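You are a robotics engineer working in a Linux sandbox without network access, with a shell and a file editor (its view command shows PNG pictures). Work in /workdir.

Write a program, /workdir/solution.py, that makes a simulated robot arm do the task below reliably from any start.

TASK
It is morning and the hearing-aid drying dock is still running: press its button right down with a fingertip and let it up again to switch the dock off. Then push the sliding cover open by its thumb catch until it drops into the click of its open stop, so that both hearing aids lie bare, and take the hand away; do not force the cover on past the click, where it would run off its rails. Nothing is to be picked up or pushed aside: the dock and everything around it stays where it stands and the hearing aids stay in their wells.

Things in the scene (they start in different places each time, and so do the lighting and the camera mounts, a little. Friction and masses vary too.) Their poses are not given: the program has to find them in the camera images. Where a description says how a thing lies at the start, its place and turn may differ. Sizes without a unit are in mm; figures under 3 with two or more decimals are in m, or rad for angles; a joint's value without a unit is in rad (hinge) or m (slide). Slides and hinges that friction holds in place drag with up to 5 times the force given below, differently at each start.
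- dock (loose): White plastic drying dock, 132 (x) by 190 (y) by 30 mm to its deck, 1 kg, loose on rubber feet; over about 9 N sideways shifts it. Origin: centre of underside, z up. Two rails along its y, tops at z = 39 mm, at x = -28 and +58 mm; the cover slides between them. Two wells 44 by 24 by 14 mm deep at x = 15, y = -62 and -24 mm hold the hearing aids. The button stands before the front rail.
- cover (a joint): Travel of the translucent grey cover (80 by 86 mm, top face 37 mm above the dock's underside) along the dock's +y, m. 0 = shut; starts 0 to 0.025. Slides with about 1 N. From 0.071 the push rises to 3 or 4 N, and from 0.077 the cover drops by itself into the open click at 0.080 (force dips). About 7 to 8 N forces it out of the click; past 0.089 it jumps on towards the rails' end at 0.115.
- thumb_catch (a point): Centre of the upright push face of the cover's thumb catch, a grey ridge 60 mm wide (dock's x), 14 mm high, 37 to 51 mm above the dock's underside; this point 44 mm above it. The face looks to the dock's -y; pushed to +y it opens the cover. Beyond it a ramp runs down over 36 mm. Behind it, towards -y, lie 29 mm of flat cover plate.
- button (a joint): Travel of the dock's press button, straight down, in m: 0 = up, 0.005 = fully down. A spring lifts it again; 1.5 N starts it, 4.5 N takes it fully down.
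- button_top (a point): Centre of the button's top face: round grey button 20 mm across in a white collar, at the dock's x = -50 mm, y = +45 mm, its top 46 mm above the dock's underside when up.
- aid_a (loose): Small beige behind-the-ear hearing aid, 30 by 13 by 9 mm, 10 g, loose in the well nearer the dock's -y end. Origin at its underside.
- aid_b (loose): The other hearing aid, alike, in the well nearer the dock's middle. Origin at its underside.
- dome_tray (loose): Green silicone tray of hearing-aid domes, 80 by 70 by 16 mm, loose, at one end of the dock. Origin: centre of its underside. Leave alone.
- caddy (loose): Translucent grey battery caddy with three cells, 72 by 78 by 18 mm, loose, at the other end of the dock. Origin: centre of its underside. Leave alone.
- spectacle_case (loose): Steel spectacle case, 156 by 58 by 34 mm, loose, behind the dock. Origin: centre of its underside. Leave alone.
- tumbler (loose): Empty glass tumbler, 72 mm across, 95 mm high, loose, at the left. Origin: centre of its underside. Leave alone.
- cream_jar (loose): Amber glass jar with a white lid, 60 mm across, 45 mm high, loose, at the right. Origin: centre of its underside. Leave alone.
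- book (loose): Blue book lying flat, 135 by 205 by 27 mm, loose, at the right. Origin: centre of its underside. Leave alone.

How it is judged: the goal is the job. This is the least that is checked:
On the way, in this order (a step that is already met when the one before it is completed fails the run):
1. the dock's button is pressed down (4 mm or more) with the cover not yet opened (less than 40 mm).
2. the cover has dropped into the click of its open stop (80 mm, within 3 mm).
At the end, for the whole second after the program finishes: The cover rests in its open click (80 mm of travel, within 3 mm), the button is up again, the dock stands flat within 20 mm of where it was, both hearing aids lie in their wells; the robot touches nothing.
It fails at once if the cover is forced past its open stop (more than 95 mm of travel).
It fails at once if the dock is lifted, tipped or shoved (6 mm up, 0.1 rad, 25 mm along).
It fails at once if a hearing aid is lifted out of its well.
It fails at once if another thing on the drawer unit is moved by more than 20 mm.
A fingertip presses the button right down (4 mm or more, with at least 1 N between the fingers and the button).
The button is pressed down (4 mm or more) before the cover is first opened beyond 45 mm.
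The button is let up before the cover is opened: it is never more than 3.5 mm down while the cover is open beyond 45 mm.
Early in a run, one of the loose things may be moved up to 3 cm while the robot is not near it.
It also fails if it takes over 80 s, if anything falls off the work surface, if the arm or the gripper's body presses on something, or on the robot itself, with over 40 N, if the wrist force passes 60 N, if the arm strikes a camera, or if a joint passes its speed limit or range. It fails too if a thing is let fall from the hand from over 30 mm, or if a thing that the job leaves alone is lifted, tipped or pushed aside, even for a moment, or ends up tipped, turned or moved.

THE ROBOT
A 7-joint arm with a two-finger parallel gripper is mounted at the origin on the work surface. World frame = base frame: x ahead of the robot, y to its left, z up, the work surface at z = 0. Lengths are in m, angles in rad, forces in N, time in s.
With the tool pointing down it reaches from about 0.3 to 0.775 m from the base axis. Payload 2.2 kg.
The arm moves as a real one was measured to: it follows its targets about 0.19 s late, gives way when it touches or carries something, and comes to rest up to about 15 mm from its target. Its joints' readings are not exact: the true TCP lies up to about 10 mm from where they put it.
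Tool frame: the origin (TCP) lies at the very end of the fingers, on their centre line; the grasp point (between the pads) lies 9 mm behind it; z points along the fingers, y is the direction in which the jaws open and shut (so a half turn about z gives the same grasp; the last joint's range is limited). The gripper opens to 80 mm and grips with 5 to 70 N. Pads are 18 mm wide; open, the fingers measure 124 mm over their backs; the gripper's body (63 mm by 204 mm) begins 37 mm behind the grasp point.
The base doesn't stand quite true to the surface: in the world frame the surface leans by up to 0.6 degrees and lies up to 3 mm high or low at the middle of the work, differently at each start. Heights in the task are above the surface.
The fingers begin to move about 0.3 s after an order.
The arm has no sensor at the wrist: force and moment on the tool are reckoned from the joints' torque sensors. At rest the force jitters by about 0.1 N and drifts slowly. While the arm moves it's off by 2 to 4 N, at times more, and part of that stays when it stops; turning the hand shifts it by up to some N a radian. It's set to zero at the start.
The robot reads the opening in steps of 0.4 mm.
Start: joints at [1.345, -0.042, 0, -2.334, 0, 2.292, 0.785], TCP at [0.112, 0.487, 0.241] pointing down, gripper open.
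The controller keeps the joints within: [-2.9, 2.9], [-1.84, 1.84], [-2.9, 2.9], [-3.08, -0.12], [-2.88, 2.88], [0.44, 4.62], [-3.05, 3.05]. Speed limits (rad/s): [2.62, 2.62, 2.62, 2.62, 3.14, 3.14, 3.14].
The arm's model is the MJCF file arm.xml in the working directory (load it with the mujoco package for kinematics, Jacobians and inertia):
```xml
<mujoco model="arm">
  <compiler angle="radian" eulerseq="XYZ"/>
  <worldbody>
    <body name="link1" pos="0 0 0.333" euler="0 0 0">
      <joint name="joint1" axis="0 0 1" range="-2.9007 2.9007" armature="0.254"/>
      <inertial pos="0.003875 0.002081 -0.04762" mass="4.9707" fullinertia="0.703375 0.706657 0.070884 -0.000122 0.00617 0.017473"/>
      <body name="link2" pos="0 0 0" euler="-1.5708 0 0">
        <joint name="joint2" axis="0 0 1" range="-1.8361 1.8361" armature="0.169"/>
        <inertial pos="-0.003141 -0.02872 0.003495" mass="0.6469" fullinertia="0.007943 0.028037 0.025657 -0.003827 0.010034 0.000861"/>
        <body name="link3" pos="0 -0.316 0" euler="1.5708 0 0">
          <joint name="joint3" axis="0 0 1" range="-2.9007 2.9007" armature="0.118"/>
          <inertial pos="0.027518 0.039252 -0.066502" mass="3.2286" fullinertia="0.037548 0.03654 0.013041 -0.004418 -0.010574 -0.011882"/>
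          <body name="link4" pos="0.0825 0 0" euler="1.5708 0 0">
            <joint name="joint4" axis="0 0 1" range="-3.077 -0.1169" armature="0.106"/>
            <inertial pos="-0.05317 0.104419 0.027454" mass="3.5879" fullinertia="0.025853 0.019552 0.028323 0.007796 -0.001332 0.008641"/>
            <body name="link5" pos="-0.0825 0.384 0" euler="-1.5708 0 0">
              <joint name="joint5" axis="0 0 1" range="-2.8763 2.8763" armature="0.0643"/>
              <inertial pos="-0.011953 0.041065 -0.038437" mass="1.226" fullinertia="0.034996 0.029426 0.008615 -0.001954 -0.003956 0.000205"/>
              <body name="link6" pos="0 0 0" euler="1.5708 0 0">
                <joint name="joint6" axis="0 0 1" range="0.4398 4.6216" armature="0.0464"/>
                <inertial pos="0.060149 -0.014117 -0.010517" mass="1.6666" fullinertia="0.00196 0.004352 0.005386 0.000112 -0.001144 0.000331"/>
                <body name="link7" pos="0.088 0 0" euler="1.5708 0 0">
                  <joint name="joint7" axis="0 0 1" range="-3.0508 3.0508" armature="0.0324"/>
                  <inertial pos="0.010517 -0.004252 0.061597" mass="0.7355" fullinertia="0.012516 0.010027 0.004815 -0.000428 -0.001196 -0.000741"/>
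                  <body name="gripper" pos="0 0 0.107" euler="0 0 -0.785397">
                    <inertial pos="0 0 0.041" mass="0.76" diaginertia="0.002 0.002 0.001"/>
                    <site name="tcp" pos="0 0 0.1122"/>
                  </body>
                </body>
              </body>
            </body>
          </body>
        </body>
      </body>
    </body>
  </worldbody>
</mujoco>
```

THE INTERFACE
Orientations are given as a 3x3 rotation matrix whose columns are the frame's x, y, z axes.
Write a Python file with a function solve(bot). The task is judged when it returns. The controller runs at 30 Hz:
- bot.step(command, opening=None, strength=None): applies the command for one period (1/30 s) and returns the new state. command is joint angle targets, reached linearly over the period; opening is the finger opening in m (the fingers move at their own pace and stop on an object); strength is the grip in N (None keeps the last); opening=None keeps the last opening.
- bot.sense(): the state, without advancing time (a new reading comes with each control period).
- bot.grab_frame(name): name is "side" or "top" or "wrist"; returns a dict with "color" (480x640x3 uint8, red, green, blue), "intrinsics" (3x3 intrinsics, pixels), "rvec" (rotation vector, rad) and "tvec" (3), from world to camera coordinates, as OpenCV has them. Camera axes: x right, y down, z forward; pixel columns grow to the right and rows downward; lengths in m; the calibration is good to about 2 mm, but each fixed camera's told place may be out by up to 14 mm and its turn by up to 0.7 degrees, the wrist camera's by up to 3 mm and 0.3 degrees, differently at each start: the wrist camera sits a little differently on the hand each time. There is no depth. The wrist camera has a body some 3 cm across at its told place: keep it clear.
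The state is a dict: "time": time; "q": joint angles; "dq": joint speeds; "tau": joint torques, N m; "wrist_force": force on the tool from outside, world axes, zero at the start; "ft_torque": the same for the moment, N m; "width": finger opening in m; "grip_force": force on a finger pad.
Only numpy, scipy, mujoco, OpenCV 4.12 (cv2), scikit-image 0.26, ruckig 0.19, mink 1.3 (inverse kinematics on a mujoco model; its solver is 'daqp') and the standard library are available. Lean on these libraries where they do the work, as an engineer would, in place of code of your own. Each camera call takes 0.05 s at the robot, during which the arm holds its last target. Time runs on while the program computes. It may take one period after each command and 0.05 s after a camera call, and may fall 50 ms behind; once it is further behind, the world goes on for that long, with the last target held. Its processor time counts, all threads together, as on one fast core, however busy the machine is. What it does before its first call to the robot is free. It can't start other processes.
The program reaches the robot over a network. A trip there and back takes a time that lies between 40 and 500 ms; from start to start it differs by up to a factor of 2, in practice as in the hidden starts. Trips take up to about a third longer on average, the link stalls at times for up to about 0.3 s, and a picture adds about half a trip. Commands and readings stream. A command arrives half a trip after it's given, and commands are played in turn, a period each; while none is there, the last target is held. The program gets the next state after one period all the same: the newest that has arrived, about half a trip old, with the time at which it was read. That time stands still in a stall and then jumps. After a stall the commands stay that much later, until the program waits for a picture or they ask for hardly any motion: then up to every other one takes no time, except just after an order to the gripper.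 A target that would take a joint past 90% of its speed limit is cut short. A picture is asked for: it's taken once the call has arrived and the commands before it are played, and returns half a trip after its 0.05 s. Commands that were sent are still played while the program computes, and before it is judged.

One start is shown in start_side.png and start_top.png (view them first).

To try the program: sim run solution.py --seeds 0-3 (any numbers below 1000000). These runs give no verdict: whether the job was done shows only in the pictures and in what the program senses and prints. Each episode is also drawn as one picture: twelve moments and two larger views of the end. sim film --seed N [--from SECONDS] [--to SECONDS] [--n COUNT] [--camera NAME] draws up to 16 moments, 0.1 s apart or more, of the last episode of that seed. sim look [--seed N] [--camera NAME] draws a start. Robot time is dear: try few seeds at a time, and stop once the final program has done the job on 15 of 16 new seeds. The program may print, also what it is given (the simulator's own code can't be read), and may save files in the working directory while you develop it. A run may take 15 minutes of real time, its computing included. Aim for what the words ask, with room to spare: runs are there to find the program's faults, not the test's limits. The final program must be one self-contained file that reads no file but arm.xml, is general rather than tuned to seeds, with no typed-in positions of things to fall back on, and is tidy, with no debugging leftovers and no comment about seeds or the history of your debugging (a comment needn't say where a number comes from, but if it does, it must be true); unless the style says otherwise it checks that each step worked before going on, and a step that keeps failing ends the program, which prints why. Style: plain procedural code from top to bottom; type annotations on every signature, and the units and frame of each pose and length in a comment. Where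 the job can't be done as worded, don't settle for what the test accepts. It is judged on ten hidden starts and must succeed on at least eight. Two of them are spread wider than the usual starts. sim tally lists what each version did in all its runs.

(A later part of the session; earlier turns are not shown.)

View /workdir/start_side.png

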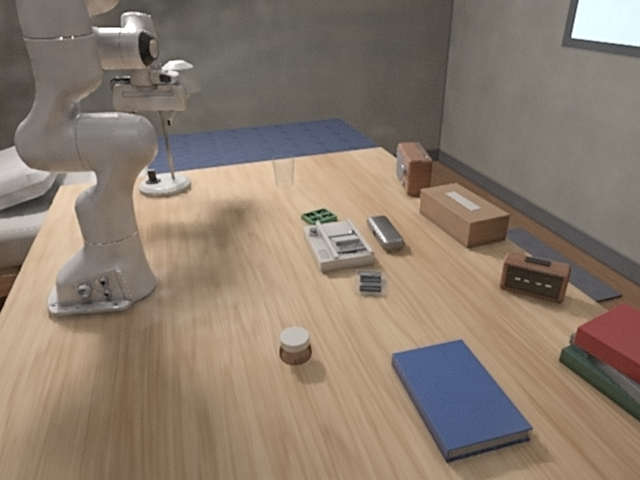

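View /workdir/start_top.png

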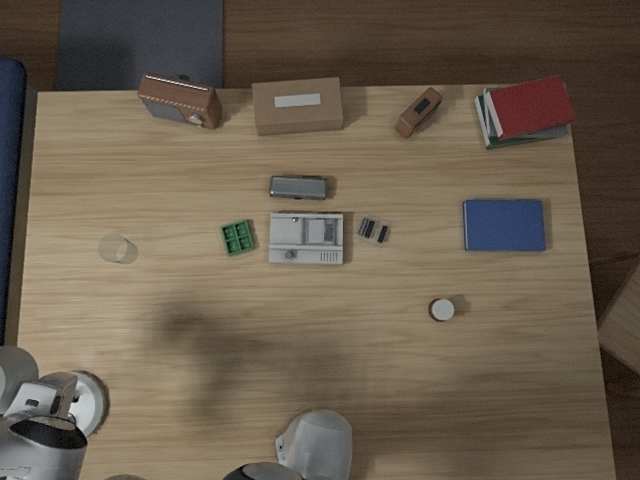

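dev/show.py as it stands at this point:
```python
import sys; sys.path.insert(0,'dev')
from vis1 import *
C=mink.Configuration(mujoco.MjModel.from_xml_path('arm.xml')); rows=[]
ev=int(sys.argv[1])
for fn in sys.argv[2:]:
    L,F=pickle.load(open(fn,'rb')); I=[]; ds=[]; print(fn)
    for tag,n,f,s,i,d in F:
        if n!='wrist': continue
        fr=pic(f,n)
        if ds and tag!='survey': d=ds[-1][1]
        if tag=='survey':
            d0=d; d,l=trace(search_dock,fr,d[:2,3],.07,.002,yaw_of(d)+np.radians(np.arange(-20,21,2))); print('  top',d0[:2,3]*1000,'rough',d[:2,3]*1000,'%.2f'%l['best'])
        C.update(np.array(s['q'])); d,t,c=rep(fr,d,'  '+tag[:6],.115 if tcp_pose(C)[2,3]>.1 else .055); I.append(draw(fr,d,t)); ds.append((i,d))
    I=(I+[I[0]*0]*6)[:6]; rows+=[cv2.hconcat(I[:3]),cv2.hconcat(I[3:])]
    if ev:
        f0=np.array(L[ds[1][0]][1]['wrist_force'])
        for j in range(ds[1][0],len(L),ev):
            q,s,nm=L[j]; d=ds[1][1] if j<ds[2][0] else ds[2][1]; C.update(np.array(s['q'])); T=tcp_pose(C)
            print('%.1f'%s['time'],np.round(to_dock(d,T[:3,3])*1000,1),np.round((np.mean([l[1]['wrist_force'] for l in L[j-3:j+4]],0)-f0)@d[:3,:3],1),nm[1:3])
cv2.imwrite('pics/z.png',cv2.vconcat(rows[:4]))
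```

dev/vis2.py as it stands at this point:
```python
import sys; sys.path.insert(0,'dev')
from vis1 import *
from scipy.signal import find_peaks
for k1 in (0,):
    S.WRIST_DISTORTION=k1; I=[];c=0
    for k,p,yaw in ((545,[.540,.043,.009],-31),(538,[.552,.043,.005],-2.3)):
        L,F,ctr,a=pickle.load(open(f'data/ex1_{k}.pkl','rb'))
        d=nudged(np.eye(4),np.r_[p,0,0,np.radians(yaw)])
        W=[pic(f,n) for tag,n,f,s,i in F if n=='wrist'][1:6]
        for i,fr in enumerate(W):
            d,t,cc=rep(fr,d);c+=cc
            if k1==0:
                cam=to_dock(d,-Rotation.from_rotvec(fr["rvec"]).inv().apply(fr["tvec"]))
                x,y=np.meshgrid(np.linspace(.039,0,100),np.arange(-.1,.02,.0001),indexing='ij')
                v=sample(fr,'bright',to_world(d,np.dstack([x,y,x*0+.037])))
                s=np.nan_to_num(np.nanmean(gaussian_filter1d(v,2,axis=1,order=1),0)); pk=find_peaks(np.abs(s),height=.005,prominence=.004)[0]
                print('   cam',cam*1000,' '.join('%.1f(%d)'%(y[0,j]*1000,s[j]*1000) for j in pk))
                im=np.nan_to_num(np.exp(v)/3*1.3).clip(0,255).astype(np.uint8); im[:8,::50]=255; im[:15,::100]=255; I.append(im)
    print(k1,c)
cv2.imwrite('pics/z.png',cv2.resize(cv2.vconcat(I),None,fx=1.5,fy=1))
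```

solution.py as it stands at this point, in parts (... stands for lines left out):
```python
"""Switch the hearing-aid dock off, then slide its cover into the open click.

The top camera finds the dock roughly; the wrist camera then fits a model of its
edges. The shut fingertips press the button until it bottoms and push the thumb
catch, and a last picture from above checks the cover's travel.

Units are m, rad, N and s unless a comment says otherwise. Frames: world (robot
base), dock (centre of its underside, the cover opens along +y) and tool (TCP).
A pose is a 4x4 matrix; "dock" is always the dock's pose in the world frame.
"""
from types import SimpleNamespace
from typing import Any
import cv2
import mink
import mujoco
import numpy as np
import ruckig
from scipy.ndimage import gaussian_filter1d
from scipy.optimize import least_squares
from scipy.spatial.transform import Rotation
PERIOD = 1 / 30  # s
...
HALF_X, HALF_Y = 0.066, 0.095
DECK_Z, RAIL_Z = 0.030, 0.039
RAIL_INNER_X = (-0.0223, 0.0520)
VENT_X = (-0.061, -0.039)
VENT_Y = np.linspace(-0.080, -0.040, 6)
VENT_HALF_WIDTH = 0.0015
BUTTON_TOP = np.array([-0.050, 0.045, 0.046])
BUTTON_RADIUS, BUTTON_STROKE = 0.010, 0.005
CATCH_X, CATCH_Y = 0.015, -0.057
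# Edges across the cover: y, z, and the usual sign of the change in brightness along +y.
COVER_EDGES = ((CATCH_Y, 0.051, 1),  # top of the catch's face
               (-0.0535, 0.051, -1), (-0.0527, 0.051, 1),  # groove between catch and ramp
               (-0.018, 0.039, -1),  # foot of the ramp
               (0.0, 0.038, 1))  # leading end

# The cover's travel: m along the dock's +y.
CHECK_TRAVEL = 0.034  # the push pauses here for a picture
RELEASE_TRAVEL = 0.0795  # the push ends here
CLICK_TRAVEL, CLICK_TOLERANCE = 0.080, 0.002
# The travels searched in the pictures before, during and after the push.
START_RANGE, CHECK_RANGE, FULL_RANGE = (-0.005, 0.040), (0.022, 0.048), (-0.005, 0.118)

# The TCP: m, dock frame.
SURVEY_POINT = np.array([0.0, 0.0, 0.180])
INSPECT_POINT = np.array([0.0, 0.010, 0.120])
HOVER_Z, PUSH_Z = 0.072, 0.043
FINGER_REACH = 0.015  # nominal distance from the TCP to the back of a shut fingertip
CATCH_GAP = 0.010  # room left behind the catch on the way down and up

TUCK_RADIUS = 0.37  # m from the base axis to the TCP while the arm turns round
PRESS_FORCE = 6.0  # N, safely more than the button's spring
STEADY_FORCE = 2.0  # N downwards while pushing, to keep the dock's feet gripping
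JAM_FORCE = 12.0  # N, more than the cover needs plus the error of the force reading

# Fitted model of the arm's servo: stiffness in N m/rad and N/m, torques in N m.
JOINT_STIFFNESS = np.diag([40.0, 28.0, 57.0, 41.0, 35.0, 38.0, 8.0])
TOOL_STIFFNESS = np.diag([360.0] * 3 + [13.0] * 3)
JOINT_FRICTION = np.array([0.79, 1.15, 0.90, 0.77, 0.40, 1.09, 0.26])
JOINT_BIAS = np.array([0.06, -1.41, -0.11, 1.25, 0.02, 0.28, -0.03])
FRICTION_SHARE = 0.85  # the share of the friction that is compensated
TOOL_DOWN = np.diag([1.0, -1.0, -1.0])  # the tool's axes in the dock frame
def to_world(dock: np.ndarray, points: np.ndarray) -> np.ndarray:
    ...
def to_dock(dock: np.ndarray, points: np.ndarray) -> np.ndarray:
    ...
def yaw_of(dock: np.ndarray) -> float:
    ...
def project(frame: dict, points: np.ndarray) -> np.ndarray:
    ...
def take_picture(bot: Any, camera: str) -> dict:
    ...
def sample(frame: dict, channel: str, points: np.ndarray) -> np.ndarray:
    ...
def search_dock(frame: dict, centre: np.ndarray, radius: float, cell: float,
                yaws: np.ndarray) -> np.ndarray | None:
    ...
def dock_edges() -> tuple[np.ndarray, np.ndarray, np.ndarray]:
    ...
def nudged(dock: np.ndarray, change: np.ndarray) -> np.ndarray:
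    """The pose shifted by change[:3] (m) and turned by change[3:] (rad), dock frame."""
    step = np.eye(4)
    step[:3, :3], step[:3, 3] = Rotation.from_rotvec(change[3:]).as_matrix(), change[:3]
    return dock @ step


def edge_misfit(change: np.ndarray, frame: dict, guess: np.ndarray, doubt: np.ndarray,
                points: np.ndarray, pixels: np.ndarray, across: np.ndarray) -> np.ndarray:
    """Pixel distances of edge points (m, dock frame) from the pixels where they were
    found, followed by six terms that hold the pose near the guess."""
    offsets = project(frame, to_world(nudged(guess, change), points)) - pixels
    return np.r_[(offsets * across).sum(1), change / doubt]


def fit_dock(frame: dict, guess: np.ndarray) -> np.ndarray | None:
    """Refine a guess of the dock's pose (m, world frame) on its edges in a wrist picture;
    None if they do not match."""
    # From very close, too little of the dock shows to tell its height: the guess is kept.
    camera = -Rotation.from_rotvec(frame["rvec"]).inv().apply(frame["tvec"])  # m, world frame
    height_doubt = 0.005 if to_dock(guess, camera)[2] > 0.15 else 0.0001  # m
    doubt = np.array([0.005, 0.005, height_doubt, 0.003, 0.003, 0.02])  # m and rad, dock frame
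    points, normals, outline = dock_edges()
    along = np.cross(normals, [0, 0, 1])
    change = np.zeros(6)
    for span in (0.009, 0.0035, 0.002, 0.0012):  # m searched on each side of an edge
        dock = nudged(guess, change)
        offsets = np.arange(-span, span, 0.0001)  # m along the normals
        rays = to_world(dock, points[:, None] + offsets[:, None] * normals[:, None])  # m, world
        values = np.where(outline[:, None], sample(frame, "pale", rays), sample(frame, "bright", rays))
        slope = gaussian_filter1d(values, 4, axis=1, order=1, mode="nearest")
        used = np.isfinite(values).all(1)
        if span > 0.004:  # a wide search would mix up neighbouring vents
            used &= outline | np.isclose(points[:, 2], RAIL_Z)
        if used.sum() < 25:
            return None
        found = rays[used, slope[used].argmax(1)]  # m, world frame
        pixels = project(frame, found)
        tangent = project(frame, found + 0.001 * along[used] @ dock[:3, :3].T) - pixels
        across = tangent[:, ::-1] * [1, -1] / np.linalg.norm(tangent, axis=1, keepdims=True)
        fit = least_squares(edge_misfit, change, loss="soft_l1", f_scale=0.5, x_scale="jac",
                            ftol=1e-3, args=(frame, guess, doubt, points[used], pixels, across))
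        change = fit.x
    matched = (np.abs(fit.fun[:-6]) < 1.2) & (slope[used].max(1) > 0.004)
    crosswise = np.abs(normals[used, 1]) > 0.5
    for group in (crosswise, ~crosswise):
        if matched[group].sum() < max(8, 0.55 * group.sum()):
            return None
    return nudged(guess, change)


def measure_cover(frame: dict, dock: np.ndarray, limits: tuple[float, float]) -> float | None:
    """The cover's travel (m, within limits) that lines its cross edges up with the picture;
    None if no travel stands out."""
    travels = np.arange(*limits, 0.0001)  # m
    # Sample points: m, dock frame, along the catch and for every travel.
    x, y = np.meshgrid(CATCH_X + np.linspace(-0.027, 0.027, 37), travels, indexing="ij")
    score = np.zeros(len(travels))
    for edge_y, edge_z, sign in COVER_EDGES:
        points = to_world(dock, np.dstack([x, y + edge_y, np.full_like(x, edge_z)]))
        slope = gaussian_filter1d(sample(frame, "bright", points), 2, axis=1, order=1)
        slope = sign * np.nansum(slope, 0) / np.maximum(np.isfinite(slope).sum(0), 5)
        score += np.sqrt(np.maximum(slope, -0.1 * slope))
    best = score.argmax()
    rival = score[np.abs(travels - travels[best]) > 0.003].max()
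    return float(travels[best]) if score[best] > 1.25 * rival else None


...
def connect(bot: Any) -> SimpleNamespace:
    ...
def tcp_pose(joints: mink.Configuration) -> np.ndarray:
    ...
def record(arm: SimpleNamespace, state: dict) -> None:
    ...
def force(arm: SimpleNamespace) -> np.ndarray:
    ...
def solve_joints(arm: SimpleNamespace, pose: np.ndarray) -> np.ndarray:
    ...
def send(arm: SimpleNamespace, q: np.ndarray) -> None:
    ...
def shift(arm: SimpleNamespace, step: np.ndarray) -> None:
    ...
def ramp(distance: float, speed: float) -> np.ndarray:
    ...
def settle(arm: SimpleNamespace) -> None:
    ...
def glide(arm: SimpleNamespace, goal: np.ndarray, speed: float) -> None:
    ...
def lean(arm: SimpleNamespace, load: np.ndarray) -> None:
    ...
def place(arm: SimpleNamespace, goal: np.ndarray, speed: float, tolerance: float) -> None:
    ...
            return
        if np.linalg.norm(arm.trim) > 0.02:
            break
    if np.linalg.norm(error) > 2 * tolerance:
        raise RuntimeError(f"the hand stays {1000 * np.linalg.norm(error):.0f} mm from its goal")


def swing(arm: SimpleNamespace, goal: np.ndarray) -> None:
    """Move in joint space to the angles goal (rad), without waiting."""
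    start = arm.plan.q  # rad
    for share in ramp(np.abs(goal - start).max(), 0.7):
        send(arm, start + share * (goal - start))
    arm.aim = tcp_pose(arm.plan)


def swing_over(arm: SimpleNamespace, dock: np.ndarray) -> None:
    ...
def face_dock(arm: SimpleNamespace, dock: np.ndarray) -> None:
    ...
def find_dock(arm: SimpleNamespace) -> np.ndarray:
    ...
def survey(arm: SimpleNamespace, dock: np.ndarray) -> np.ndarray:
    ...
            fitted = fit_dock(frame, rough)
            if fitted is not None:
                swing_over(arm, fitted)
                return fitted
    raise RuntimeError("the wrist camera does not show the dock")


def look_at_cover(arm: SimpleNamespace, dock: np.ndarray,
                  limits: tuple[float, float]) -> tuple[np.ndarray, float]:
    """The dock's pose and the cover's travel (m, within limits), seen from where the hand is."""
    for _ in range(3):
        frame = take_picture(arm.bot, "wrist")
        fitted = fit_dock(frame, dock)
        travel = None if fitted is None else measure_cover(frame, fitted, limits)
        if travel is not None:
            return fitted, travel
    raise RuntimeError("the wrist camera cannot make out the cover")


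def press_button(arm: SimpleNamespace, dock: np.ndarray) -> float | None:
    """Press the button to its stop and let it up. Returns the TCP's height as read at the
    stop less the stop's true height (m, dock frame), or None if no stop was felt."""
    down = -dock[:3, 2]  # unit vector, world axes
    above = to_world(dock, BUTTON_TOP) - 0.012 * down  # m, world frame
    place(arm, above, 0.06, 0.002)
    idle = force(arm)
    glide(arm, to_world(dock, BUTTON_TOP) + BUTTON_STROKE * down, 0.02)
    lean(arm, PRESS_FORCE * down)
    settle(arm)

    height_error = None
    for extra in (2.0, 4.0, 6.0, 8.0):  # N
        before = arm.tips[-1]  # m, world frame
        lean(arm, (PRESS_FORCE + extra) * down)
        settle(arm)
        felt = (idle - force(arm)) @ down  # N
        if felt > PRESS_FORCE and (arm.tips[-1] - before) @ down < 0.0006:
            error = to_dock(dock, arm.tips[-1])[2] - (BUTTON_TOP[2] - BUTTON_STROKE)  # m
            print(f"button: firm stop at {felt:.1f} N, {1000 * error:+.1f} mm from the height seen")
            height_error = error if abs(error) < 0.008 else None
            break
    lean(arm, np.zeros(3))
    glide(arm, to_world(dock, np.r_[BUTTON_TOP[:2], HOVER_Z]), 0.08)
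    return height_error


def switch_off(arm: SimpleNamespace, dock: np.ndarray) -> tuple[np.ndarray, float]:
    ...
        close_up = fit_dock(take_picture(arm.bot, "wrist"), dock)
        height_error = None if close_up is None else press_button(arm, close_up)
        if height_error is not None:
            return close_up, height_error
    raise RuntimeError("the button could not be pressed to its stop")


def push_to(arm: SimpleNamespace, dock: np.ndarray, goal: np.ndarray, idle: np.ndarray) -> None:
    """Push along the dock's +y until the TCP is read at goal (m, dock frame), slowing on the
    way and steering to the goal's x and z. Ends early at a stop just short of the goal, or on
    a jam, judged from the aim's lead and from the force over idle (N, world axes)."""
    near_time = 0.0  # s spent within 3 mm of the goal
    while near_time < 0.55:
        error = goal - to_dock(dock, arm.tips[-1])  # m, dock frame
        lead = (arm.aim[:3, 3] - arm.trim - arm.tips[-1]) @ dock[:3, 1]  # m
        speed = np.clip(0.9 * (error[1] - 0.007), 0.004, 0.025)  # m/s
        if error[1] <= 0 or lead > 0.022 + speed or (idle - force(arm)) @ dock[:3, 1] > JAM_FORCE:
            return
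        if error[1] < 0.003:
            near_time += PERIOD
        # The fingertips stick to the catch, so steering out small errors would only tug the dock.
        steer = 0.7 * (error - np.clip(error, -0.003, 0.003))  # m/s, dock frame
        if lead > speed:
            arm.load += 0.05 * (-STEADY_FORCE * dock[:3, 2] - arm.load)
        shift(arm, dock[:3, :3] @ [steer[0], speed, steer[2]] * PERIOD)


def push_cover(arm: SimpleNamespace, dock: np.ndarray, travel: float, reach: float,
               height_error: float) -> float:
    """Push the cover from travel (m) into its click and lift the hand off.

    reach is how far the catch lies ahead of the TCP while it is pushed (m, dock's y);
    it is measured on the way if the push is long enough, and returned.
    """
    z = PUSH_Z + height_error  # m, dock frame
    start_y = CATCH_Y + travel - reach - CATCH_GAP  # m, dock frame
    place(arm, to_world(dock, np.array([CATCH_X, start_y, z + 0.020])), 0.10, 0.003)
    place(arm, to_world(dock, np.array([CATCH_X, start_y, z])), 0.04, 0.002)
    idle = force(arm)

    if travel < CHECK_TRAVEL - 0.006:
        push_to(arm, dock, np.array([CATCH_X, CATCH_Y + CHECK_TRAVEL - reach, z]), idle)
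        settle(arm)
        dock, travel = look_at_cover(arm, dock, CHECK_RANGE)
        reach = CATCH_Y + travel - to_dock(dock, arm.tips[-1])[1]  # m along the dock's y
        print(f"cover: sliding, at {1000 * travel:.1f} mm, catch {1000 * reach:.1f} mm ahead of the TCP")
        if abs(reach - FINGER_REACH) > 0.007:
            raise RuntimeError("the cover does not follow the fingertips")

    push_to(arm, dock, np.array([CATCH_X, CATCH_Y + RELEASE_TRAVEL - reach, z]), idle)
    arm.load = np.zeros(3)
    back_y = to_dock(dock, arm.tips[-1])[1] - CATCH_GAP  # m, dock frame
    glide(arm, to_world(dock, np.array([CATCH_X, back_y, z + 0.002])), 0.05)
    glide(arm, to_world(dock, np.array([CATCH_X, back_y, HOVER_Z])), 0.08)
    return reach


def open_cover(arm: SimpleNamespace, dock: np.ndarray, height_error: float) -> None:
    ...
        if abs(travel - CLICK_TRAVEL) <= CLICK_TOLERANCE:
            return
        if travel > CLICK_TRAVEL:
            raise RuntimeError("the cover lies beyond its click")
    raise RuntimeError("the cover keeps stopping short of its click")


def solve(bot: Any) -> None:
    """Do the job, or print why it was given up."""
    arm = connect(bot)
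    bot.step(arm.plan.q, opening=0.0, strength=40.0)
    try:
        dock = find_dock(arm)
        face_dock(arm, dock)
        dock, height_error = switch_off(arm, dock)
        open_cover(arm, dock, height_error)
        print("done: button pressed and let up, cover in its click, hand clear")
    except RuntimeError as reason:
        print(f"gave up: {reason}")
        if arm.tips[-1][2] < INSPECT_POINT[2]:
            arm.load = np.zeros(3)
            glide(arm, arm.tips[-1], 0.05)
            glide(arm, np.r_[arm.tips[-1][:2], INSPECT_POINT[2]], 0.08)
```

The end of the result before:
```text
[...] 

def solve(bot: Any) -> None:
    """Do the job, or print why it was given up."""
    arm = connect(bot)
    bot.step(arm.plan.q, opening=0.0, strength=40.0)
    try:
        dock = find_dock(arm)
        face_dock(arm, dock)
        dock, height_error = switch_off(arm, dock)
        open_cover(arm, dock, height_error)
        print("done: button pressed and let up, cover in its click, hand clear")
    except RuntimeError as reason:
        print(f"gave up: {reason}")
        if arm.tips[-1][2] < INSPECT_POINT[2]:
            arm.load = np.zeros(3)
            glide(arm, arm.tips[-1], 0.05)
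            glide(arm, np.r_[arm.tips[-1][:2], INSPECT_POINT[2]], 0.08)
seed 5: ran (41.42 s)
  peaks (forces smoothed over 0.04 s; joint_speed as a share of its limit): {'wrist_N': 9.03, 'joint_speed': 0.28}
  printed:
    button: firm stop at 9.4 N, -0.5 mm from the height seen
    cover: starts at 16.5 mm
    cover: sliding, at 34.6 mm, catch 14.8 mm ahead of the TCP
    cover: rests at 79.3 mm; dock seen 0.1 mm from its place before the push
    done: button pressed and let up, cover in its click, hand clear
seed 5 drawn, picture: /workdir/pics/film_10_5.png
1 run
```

```bash
cd /workdir; sim run solution.py --seeds 100-103
```

```text
seed 100: ran (40.46 s)
  peaks (forces smoothed over 0.04 s; joint_speed as a share of its limit): {'wrist_N': 8.27, 'joint_speed': 0.28}
  printed:
    button: firm stop at 7.7 N, -2.6 mm from the height seen
    cover: starts at 4.8 mm
    cover: sliding, at 35.2 mm, catch 15.8 mm ahead of the TCP
    cover: rests at 79.1 mm; dock seen 0.0 mm from its place before the push
    done: button pressed and let up, cover in its click, hand clear
seed 101: ran (40.75 s)
  peaks (forces smoothed over 0.04 s; joint_speed as a share of its limit): {'wrist_N': 6.39, 'joint_speed': 0.28}
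  printed:
    button: firm stop at 7.6 N, -2.9 mm from the height seen
    cover: starts at 9.1 mm
    cover: sliding, at 35.4 mm, catch 15.3 mm ahead of the TCP
    cover: rests at 79.3 mm; dock seen 0.0 mm from its place before the push
    done: button pressed and let up, cover in its click, hand clear
seed 102: ran (39.81 s)
  peaks (forces smoothed over 0.04 s; joint_speed as a share of its limit): {'wrist_N': 10.86, 'joint_speed': 0.27}
  printed:
    button: firm stop at 10.6 N, +0.8 mm from the height seen
    cover: starts at 14.1 mm
    cover: sliding, at 35.7 mm, catch 16.1 mm ahead of the TCP
    cover: rests at 79.2 mm; dock seen 0.1 mm from its place before the push
    done: button pressed and let up, cover in its click, hand clear
seed 103: ran (41.54 s)
  peaks (forces smoothed over 0.04 s; joint_speed as a share of its limit): {'wrist_N': 8.18, 'joint_speed': 0.28}
  printed:
    button: firm stop at 8.1 N, -1.8 mm from the height seen
    cover: starts at 20.4 mm
    cover: sliding, at 33.2 mm, catch 14.3 mm ahead of the TCP
    cover: rests at 79.3 mm; dock seen 0.1 mm from its place before the push
    done: button pressed and let up, cover in its click, hand clear
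seed 100 drawn, picture: /workdir/pics/film_14_100.png
seed 101 drawn, picture: /workdir/pics/film_14_101.png
seed 102 drawn, picture: /workdir/pics/film_14_102.png
seed 103 drawn, picture: /workdir/pics/film_14_103.png
4 run
```

```bash
cd /workdir; sim run solution.py --seeds 104-107; cat > dev/ends.py <<'EOF'
import cv2,glob,sys,os
I=[]
for s in range(int(sys.argv[1]),int(sys.argv[2])+1):
    im=cv2.imread(max(glob.glob(f'pics/film_*_{s}.png'),key=os.path.getmtime))[675:]; cv2.putText(im,str(s),(10,60),0,1,(0,255,255),2); I.append(cv2.resize(im,None,fx=.8,fy=.8,interpolation=cv2.INTER_AREA))
cv2.imwrite('pics/z.png',cv2.vconcat([cv2.hconcat(I[i:i+2]) for i in range(0,len(I),2)]))
EOF
python dev/ends.py 100 107; cp $(sim film --seed 101 --from 12 --to 39 --n 16 --camera wrist | awk '{print $NF}') pics/y.png
```

View /workdir/pics/z.png

View /workdir/pics/y.png

```text
seed 104: ran (34.36 s)
  peaks (forces smoothed over 0.04 s; joint_speed as a share of its limit): {'wrist_N': 7.81, 'joint_speed': 0.27}
  printed:
    button: firm stop at 9.1 N, -2.8 mm from the height seen
    cover: starts at 0.3 mm
    gave up: the wrist camera cannot make out the cover
seed 105: ran (40.82 s)
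  peaks (forces smoothed over 0.04 s; joint_speed as a share of its limit): {'wrist_N': 8.06, 'joint_speed': 0.28}
  printed:
    button: firm stop at 8.0 N, -2.1 mm from the height seen
    cover: starts at 5.6 mm
    cover: sliding, at 32.6 mm, catch 12.9 mm ahead of the TCP
    cover: rests at 79.2 mm; dock seen 0.1 mm from its place before the push
    done: button pressed and let up, cover in its click, hand clear
seed 106: ran (41.37 s)
  peaks (forces smoothed over 0.04 s; joint_speed as a share of its limit): {'wrist_N': 7.26, 'joint_speed': 0.28}
  printed:
    button: firm stop at 7.0 N, -3.0 mm from the height seen
    cover: starts at 6.0 mm
    cover: sliding, at 34.6 mm, catch 15.2 mm ahead of the TCP
    cover: rests at 79.3 mm; dock seen 0.1 mm from its place before the push
    done: button pressed and let up, cover in its click, hand clear
seed 107: ran (42.28 s)
  peaks (forces smoothed over 0.04 s; joint_speed as a share of its limit): {'wrist_N': 8.79, 'joint_speed': 0.28}
  printed:
    button: firm stop at 7.9 N, -1.0 mm from the height seen
    cover: starts at 2.8 mm
    cover: sliding, at 34.8 mm, catch 14.8 mm ahead of the TCP
    cover: rests at 79.4 mm; dock seen 0.1 mm from its place before the push
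    done: button pressed and let up, cover in its click, hand clear
seed 104 drawn, picture: /workdir/pics/film_18_104.png
seed 105 drawn, picture: /workdir/pics/film_18_105.png
seed 106 drawn, picture: /workdir/pics/film_18_106.png
seed 107 drawn, picture: /workdir/pics/film_18_107.png
4 run
```

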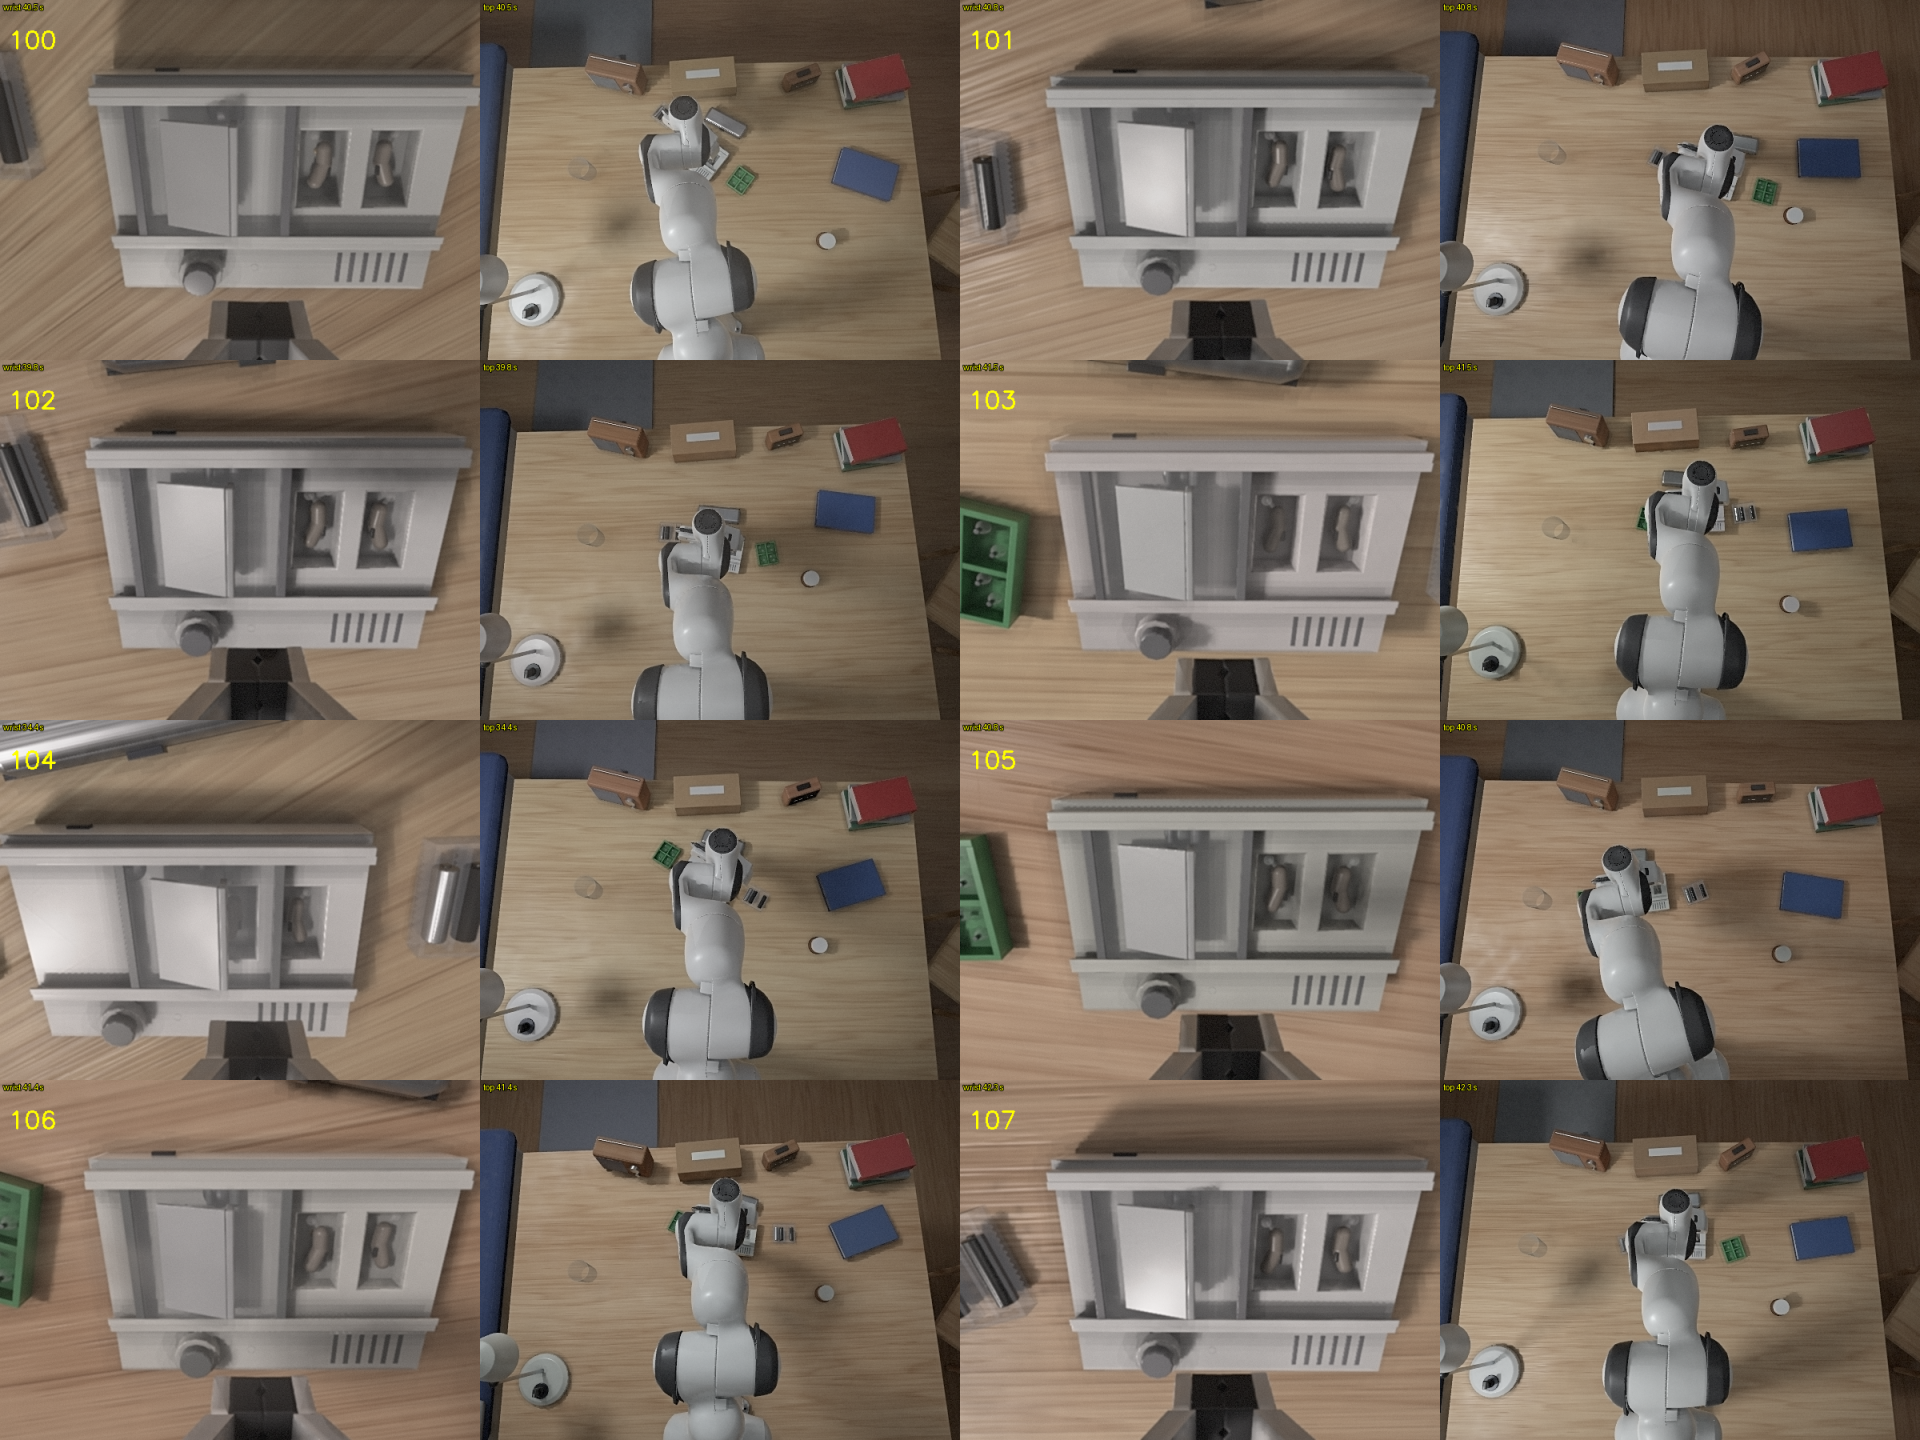

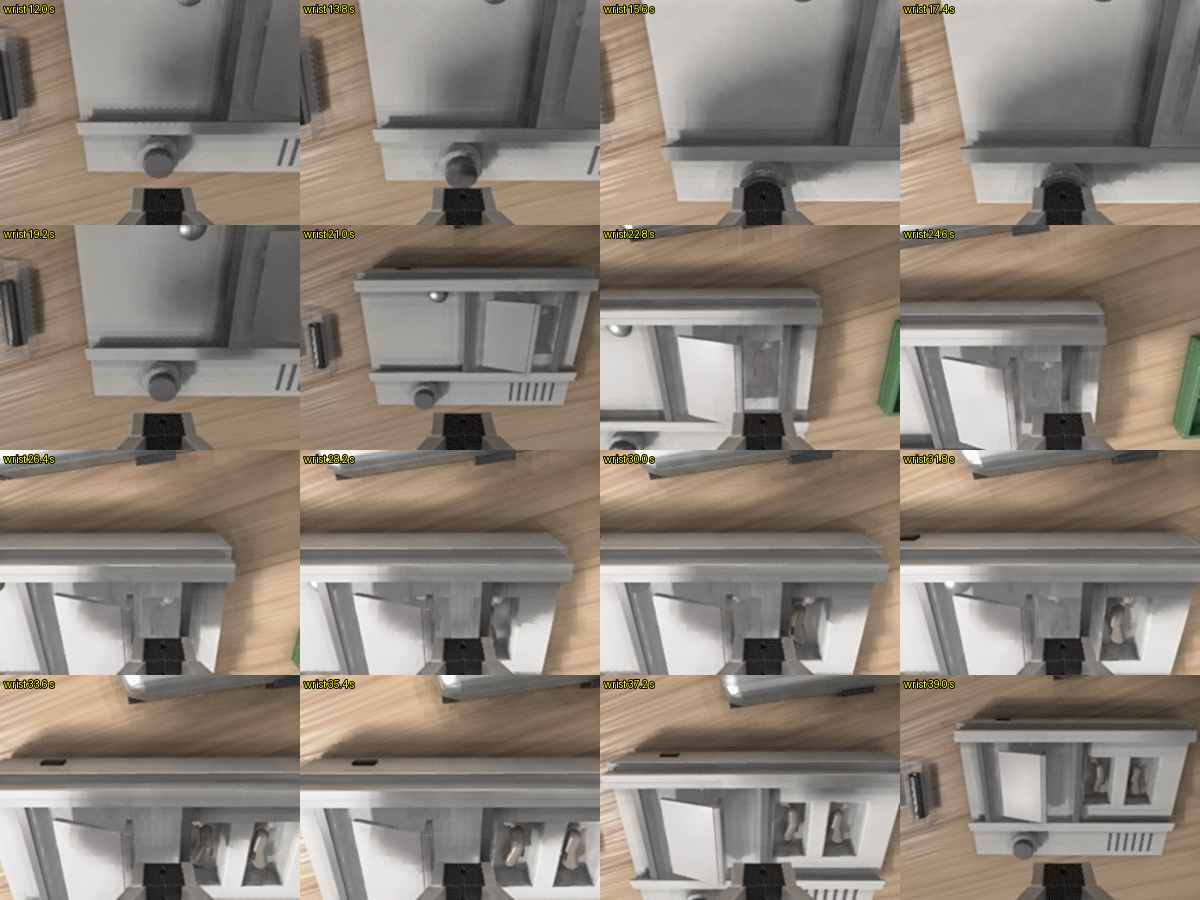

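```bash
cd /workdir; cat solution.py dev/tail.py > dev/logged.py; sim run dev/logged.py --seeds 104; python dev/show.py 0 data/r_*
```

View /workdir/pics/z.png

```text
seed 104: ran (34.36 s, 0.07 s of it while the program computed)
  peaks (forces smoothed over 0.04 s; joint_speed as a share of its limit): {'wrist_N': 7.65, 'joint_speed': 0.27}
  printed:
    button: firm stop at 8.9 N, -2.7 mm from the height seen
    cover: starts at 0.3 mm
    gave up: the wrist camera cannot make out the cover
    data/r_13298.pkl
seed 104 drawn, picture: /workdir/pics/film_19_104.png
1 run
data/r_13298.pkl
  top [552.  16.] rough [570.   2.] 0.74
  survey [571.34   1.71   5.68] [ -0.38  -0.27 -30.45] n 230 match 0.94 med 0.23 cover 0.2 score 0.74 ratio 2.53 rival 4.7 groups 0.93 0.95
  switch [571.69   4.23   5.72] [ -0.42  -0.2  -30.17] n 99 match 0.89 med 0.10 cover 53.7 score 0.31 ratio 1.34 rival 12.8 groups 0.83 0.96
  look_a [571.34   2.11   5.48] [ -0.41  -0.42 -30.38] n 185 match 0.97 med 0.21 cover 0.3 score 0.84 ratio 2.62 rival -4.3 groups 0.95 1.00
  look_a [570.77   3.81   5.46] [ -0.56  -0.11 -30.21] n 47 match 0.81 med 0.35 cover 35.2 score 0.59 ratio 1.15 rival 30.0 groups 0.88 0.71
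  look_a [570.6    3.89   5.45] [ -0.59  -0.07 -30.11] n 47 match 0.79 med 0.25 cover 35.1 score 0.59 ratio 1.16 rival 30.0 groups 0.88 0.67
  look_a [570.63   3.9    5.45] [ -0.63  -0.04 -30.13] n 47 match 0.79 med 0.35 cover 35.0 score 0.59 ratio 1.14 rival 29.9 groups 0.88 0.67
```

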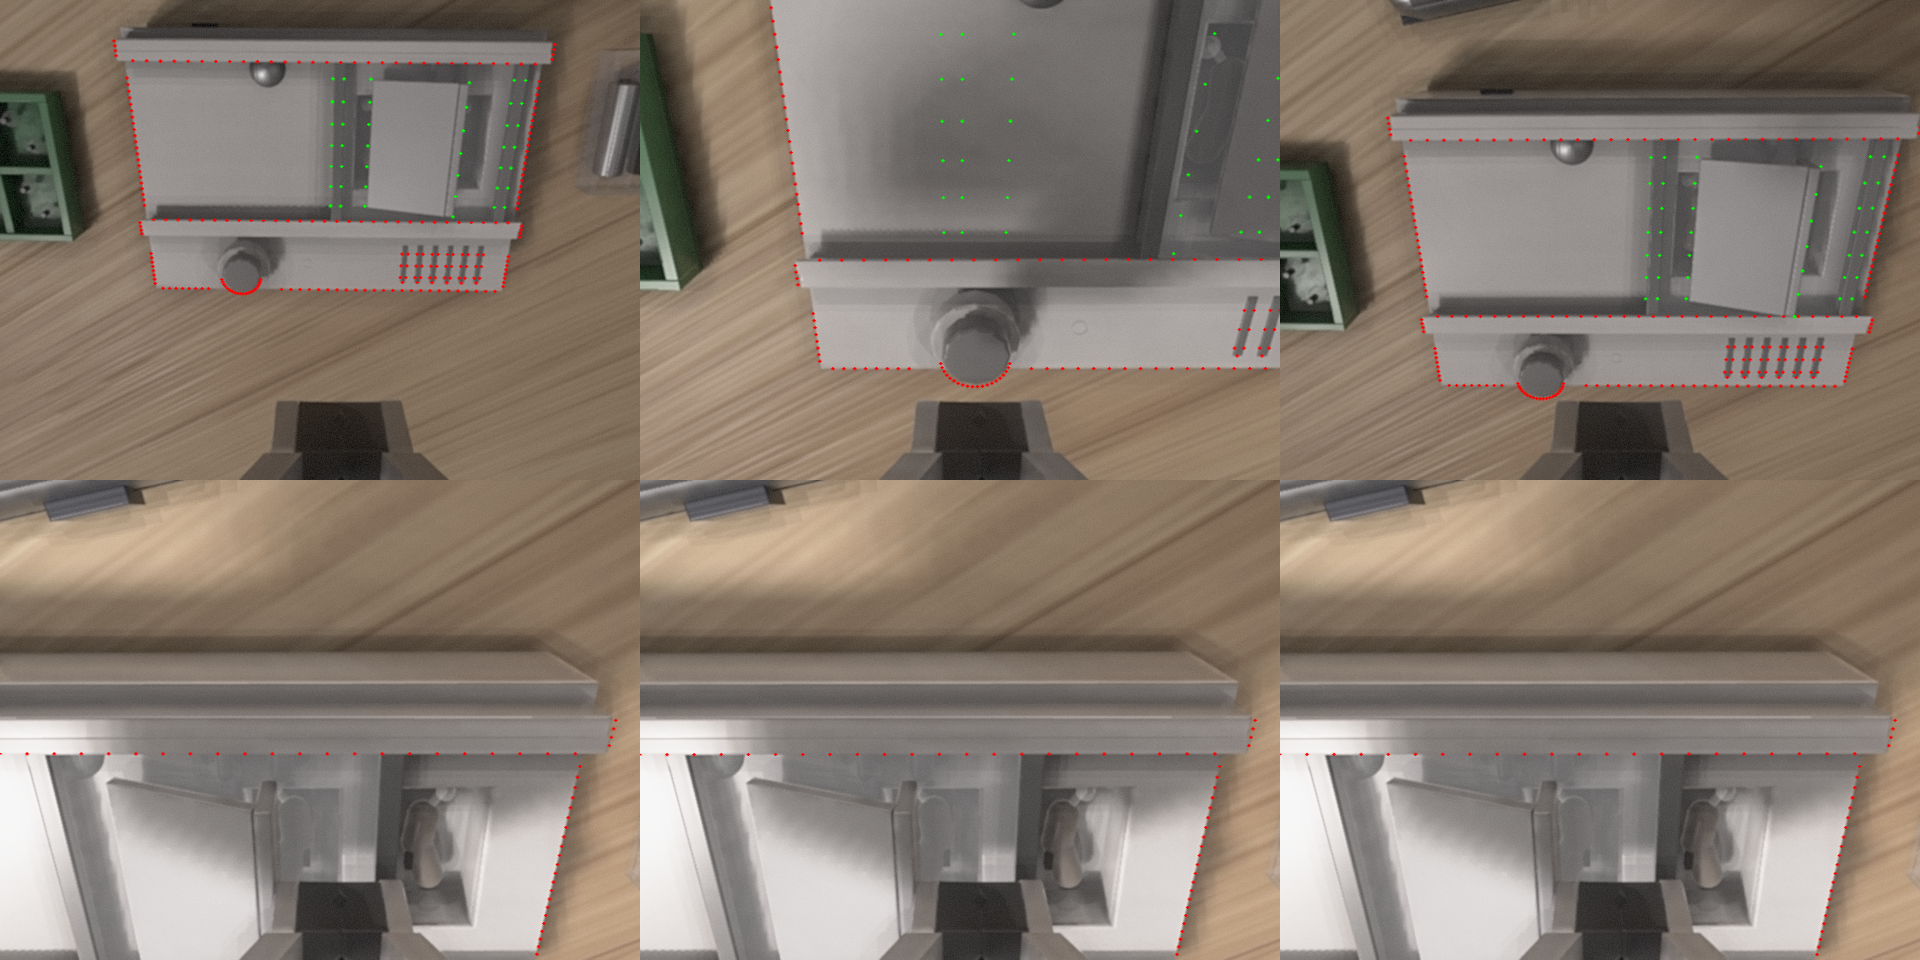

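```bash
cd /workdir; python - <<'EOF'
s=open('solution.py').read()
def R(a,b):
    global s
    assert s.count(a)==1,a
    s=s.replace(a,b)
def B(a,b,new):
    global s
    s=s[:s.index(a)]+new+s[s.index(b):]
R('''edges. The shut fingertips press the button until it bottoms and push the thumb
catch, and a last picture from above checks the cover's travel.
''','''edges. The shut fingertips press the button until it bottoms, then push the thumb
catch in two strokes, each checked by a picture from above. The first stops well
short of the click and shows how far the catch runs ahead of the TCP; the second
seats the cover.
''')
B("CHECK_TRAVEL = ","# The TCP: m, dock","""CHECK_TRAVEL = 0.056  # the first stroke ends here
RELEASE_TRAVEL = 0.0795  # the seating stroke ends here
CLICK_TRAVEL, CLICK_TOLERANCE = 0.080, 0.002
FULL_TRAVEL = 0.115

""")
R("INSPECT_POINT = np.array([0.0, 0.010, 0.120])","INSPECT_POINTS = np.array([[0.0, 0.005, 0.120], [-0.010, -0.020, 0.150], [0.0, 0.015, 0.180]])")
R("HOVER_Z, PUSH_Z = 0.072, 0.043","CLEAR_Z, HOVER_Z, PUSH_Z = 0.120, 0.072, 0.043")
s=s.replace("INSPECT_POINT[2]","CLEAR_Z")
R("PRESS_FORCE = 6.0","PRESS_FORCE = 7.0")
B("    # From very close","    points, normals, outline = dock_edges()","")
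R('''guess: np.ndarray, doubt: np.ndarray,
                points: np.ndarray, pixels''','''guess: np.ndarray, points: np.ndarray,
                pixels''')
R("    return np.r_[(offsets * across)","    doubt = np.array([0.005, 0.005, 0.005, 0.003, 0.003, 0.02])  # m and rad, dock frame\n    return np.r_[(offsets * across)")
R("guess, doubt, points[used]","guess, points[used]")
B("def measure_cover","    # Sample points",'''def measure_cover(frame: dict, dock: np.ndarray) -> float | None:
    """The cover's travel (m) that lines its cross edges up with the picture;
    None if no travel stands out."""
    travels = np.arange(-0.005, FULL_TRAVEL + 0.003, 0.0001)  # m along the dock's y
''')
B("def look_at_cover","def press_button",'''def look_at_cover(arm: SimpleNamespace, dock: np.ndarray) -> tuple[np.ndarray, float]:
    """The dock's pose and the cover's travel (m), from the first viewpoint that shows them."""
    for viewpoint in INSPECT_POINTS:
        place(arm, to_world(dock, viewpoint), 0.12, 0.01)
        frame = take_picture(arm.bot, "wrist")
        fitted = fit_dock(frame, dock)
        travel = None if fitted is None else measure_cover(frame, fitted)
        if travel is not None:
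            return fitted, travel
    raise RuntimeError("the wrist camera cannot make out the cover")


''')
B("def push_cover","def solve(",'''def stroke(arm: SimpleNamespace, dock: np.ndarray, start_y: float, end_y: float,
           z: float) -> np.ndarray:
    """Lower the TCP to z at start_y, push to end_y (m, dock frame), back off and lift.
    Returns the furthest point that the TCP reached (m, world frame)."""
    place(arm, to_world(dock, np.array([CATCH_X, start_y, z + 0.020])), 0.10, 0.003)
    place(arm, to_world(dock, np.array([CATCH_X, start_y, z])), 0.04, 0.002)
    first = len(arm.tips)
    push_to(arm, dock, np.array([CATCH_X, end_y, z]))
    arm.load = np.zeros(3)
    back_y = to_dock(dock, arm.tips[-1])[1] - CATCH_GAP  # m, dock frame
    glide(arm, to_world(dock, np.array([CATCH_X, back_y, z + 0.002])), 0.05)
    glide(arm, to_world(dock, np.array([CATCH_X, back_y, HOVER_Z])), 0.08)
    path = np.array(arm.tips[first:])  # m, world frame
    return path[to_dock(dock, path)[:, 1].argmax()]


def open_cover(arm: SimpleNamespace, dock: np.ndarray, height_error: float) -> None:
    """Push the cover until a picture from above shows it in the click.
    height_error (m, dock's z) is how much too high the TCP is read."""
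    dock, travel = look_at_cover(arm, dock)
    print(f"cover: starts at {1000 * travel:.1f} mm")
    home = dock[:2, 3]  # m, world frame
    reach = FINGER_REACH  # m along the dock's y, from the TCP to the catch while it is pushed
    for goal in (CHECK_TRAVEL, RELEASE_TRAVEL, RELEASE_TRAVEL, RELEASE_TRAVEL):
        furthest = stroke(arm, dock, CATCH_Y + travel - reach - CATCH_GAP, CATCH_Y + goal - reach,
                          PUSH_Z + height_error)  # m, world frame
        dock, travel = look_at_cover(arm, dock)
        reach = CATCH_Y + travel - to_dock(dock, furthest)[1]
        slid = np.linalg.norm(dock[:2, 3] - home)  # m, world frame
        print(f"cover: pushed to {1000 * travel:.1f} mm, catch {1000 * reach:.1f} mm ahead of "
              f"the TCP, dock seen {1000 * slid:.1f} mm from its place")
        if abs(travel - CLICK_TRAVEL) <= CLICK_TOLERANCE:
            return
        if travel > CLICK_TRAVEL:
            raise RuntimeError("the cover lies beyond its click")
        if slid > 0.010:
            raise RuntimeError("the dock slides when the cover is pushed")
        if abs(reach - FINGER_REACH) > 0.007:
            raise RuntimeError("the cover does not follow the fingertips")
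    raise RuntimeError("the cover keeps stopping short of its click")


''')
R("goal: np.ndarray, idle: np.ndarray) -> None:","goal: np.ndarray) -> None:")
R('''from the force over idle (N, world axes)."""
''','''from the force."""
    idle = force(arm)  # N, world axes
''')
open('solution.py','w').write(s)
EOF
python dev/fake.py | grep -v '\[' && sim run solution.py --seeds 104
```

```text
button: firm stop at 8.8 N, -0.2 mm from the height seen
cover: starts at 10.0 mm
cover: pushed to 57.5 mm, catch 14.9 mm ahead of the TCP, dock seen 0.0 mm from its place
cover: pushed to 79.8 mm, catch 14.2 mm ahead of the TCP, dock seen 0.0 mm from its place
done: button pressed and let up, cover in its click, hand clear
46.99999999999989 80.1921927668553 1.601679409
button: firm stop at 7.8 N, -0.2 mm from the height seen
cover: starts at 10.0 mm
cover: pushed to 56.9 mm, catch 14.5 mm ahead of the TCP, dock seen 0.0 mm from its place
cover: pushed to 79.8 mm, catch 14.4 mm ahead of the TCP, dock seen 0.0 mm from its place
done: button pressed and let up, cover in its click, hand clear
49.69999999999974 79.82685793040253 1.4914365099999998
button: firm stop at 9.0 N, -0.2 mm from the height seen
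cover: starts at 10.0 mm
cover: pushed to 56.4 mm, catch 14.9 mm ahead of the TCP, dock seen 0.0 mm from its place
cover: pushed to 79.8 mm, catch 14.7 mm ahead of the TCP, dock seen 0.0 mm from its place
done: button pressed and let up, cover in its click, hand clear
46.86666666666657 79.85237407559744 1.36687593
seed 104: ran (48.99 s)
  peaks (forces smoothed over 0.04 s; joint_speed as a share of its limit): {'wrist_N': 9.02, 'joint_speed': 0.27}
  printed:
    button: firm stop at 10.3 N, -2.8 mm from the height seen
    cover: starts at 0.2 mm
    cover: pushed to 57.8 mm, catch 15.9 mm ahead of the TCP, dock seen 0.0 mm from its place
    cover: pushed to 79.1 mm, catch 15.6 mm ahead of the TCP, dock seen 0.0 mm from its place
    done: button pressed and let up, cover in its click, hand clear
seed 104 drawn, picture: /workdir/pics/film_20_104.png
1 run
```

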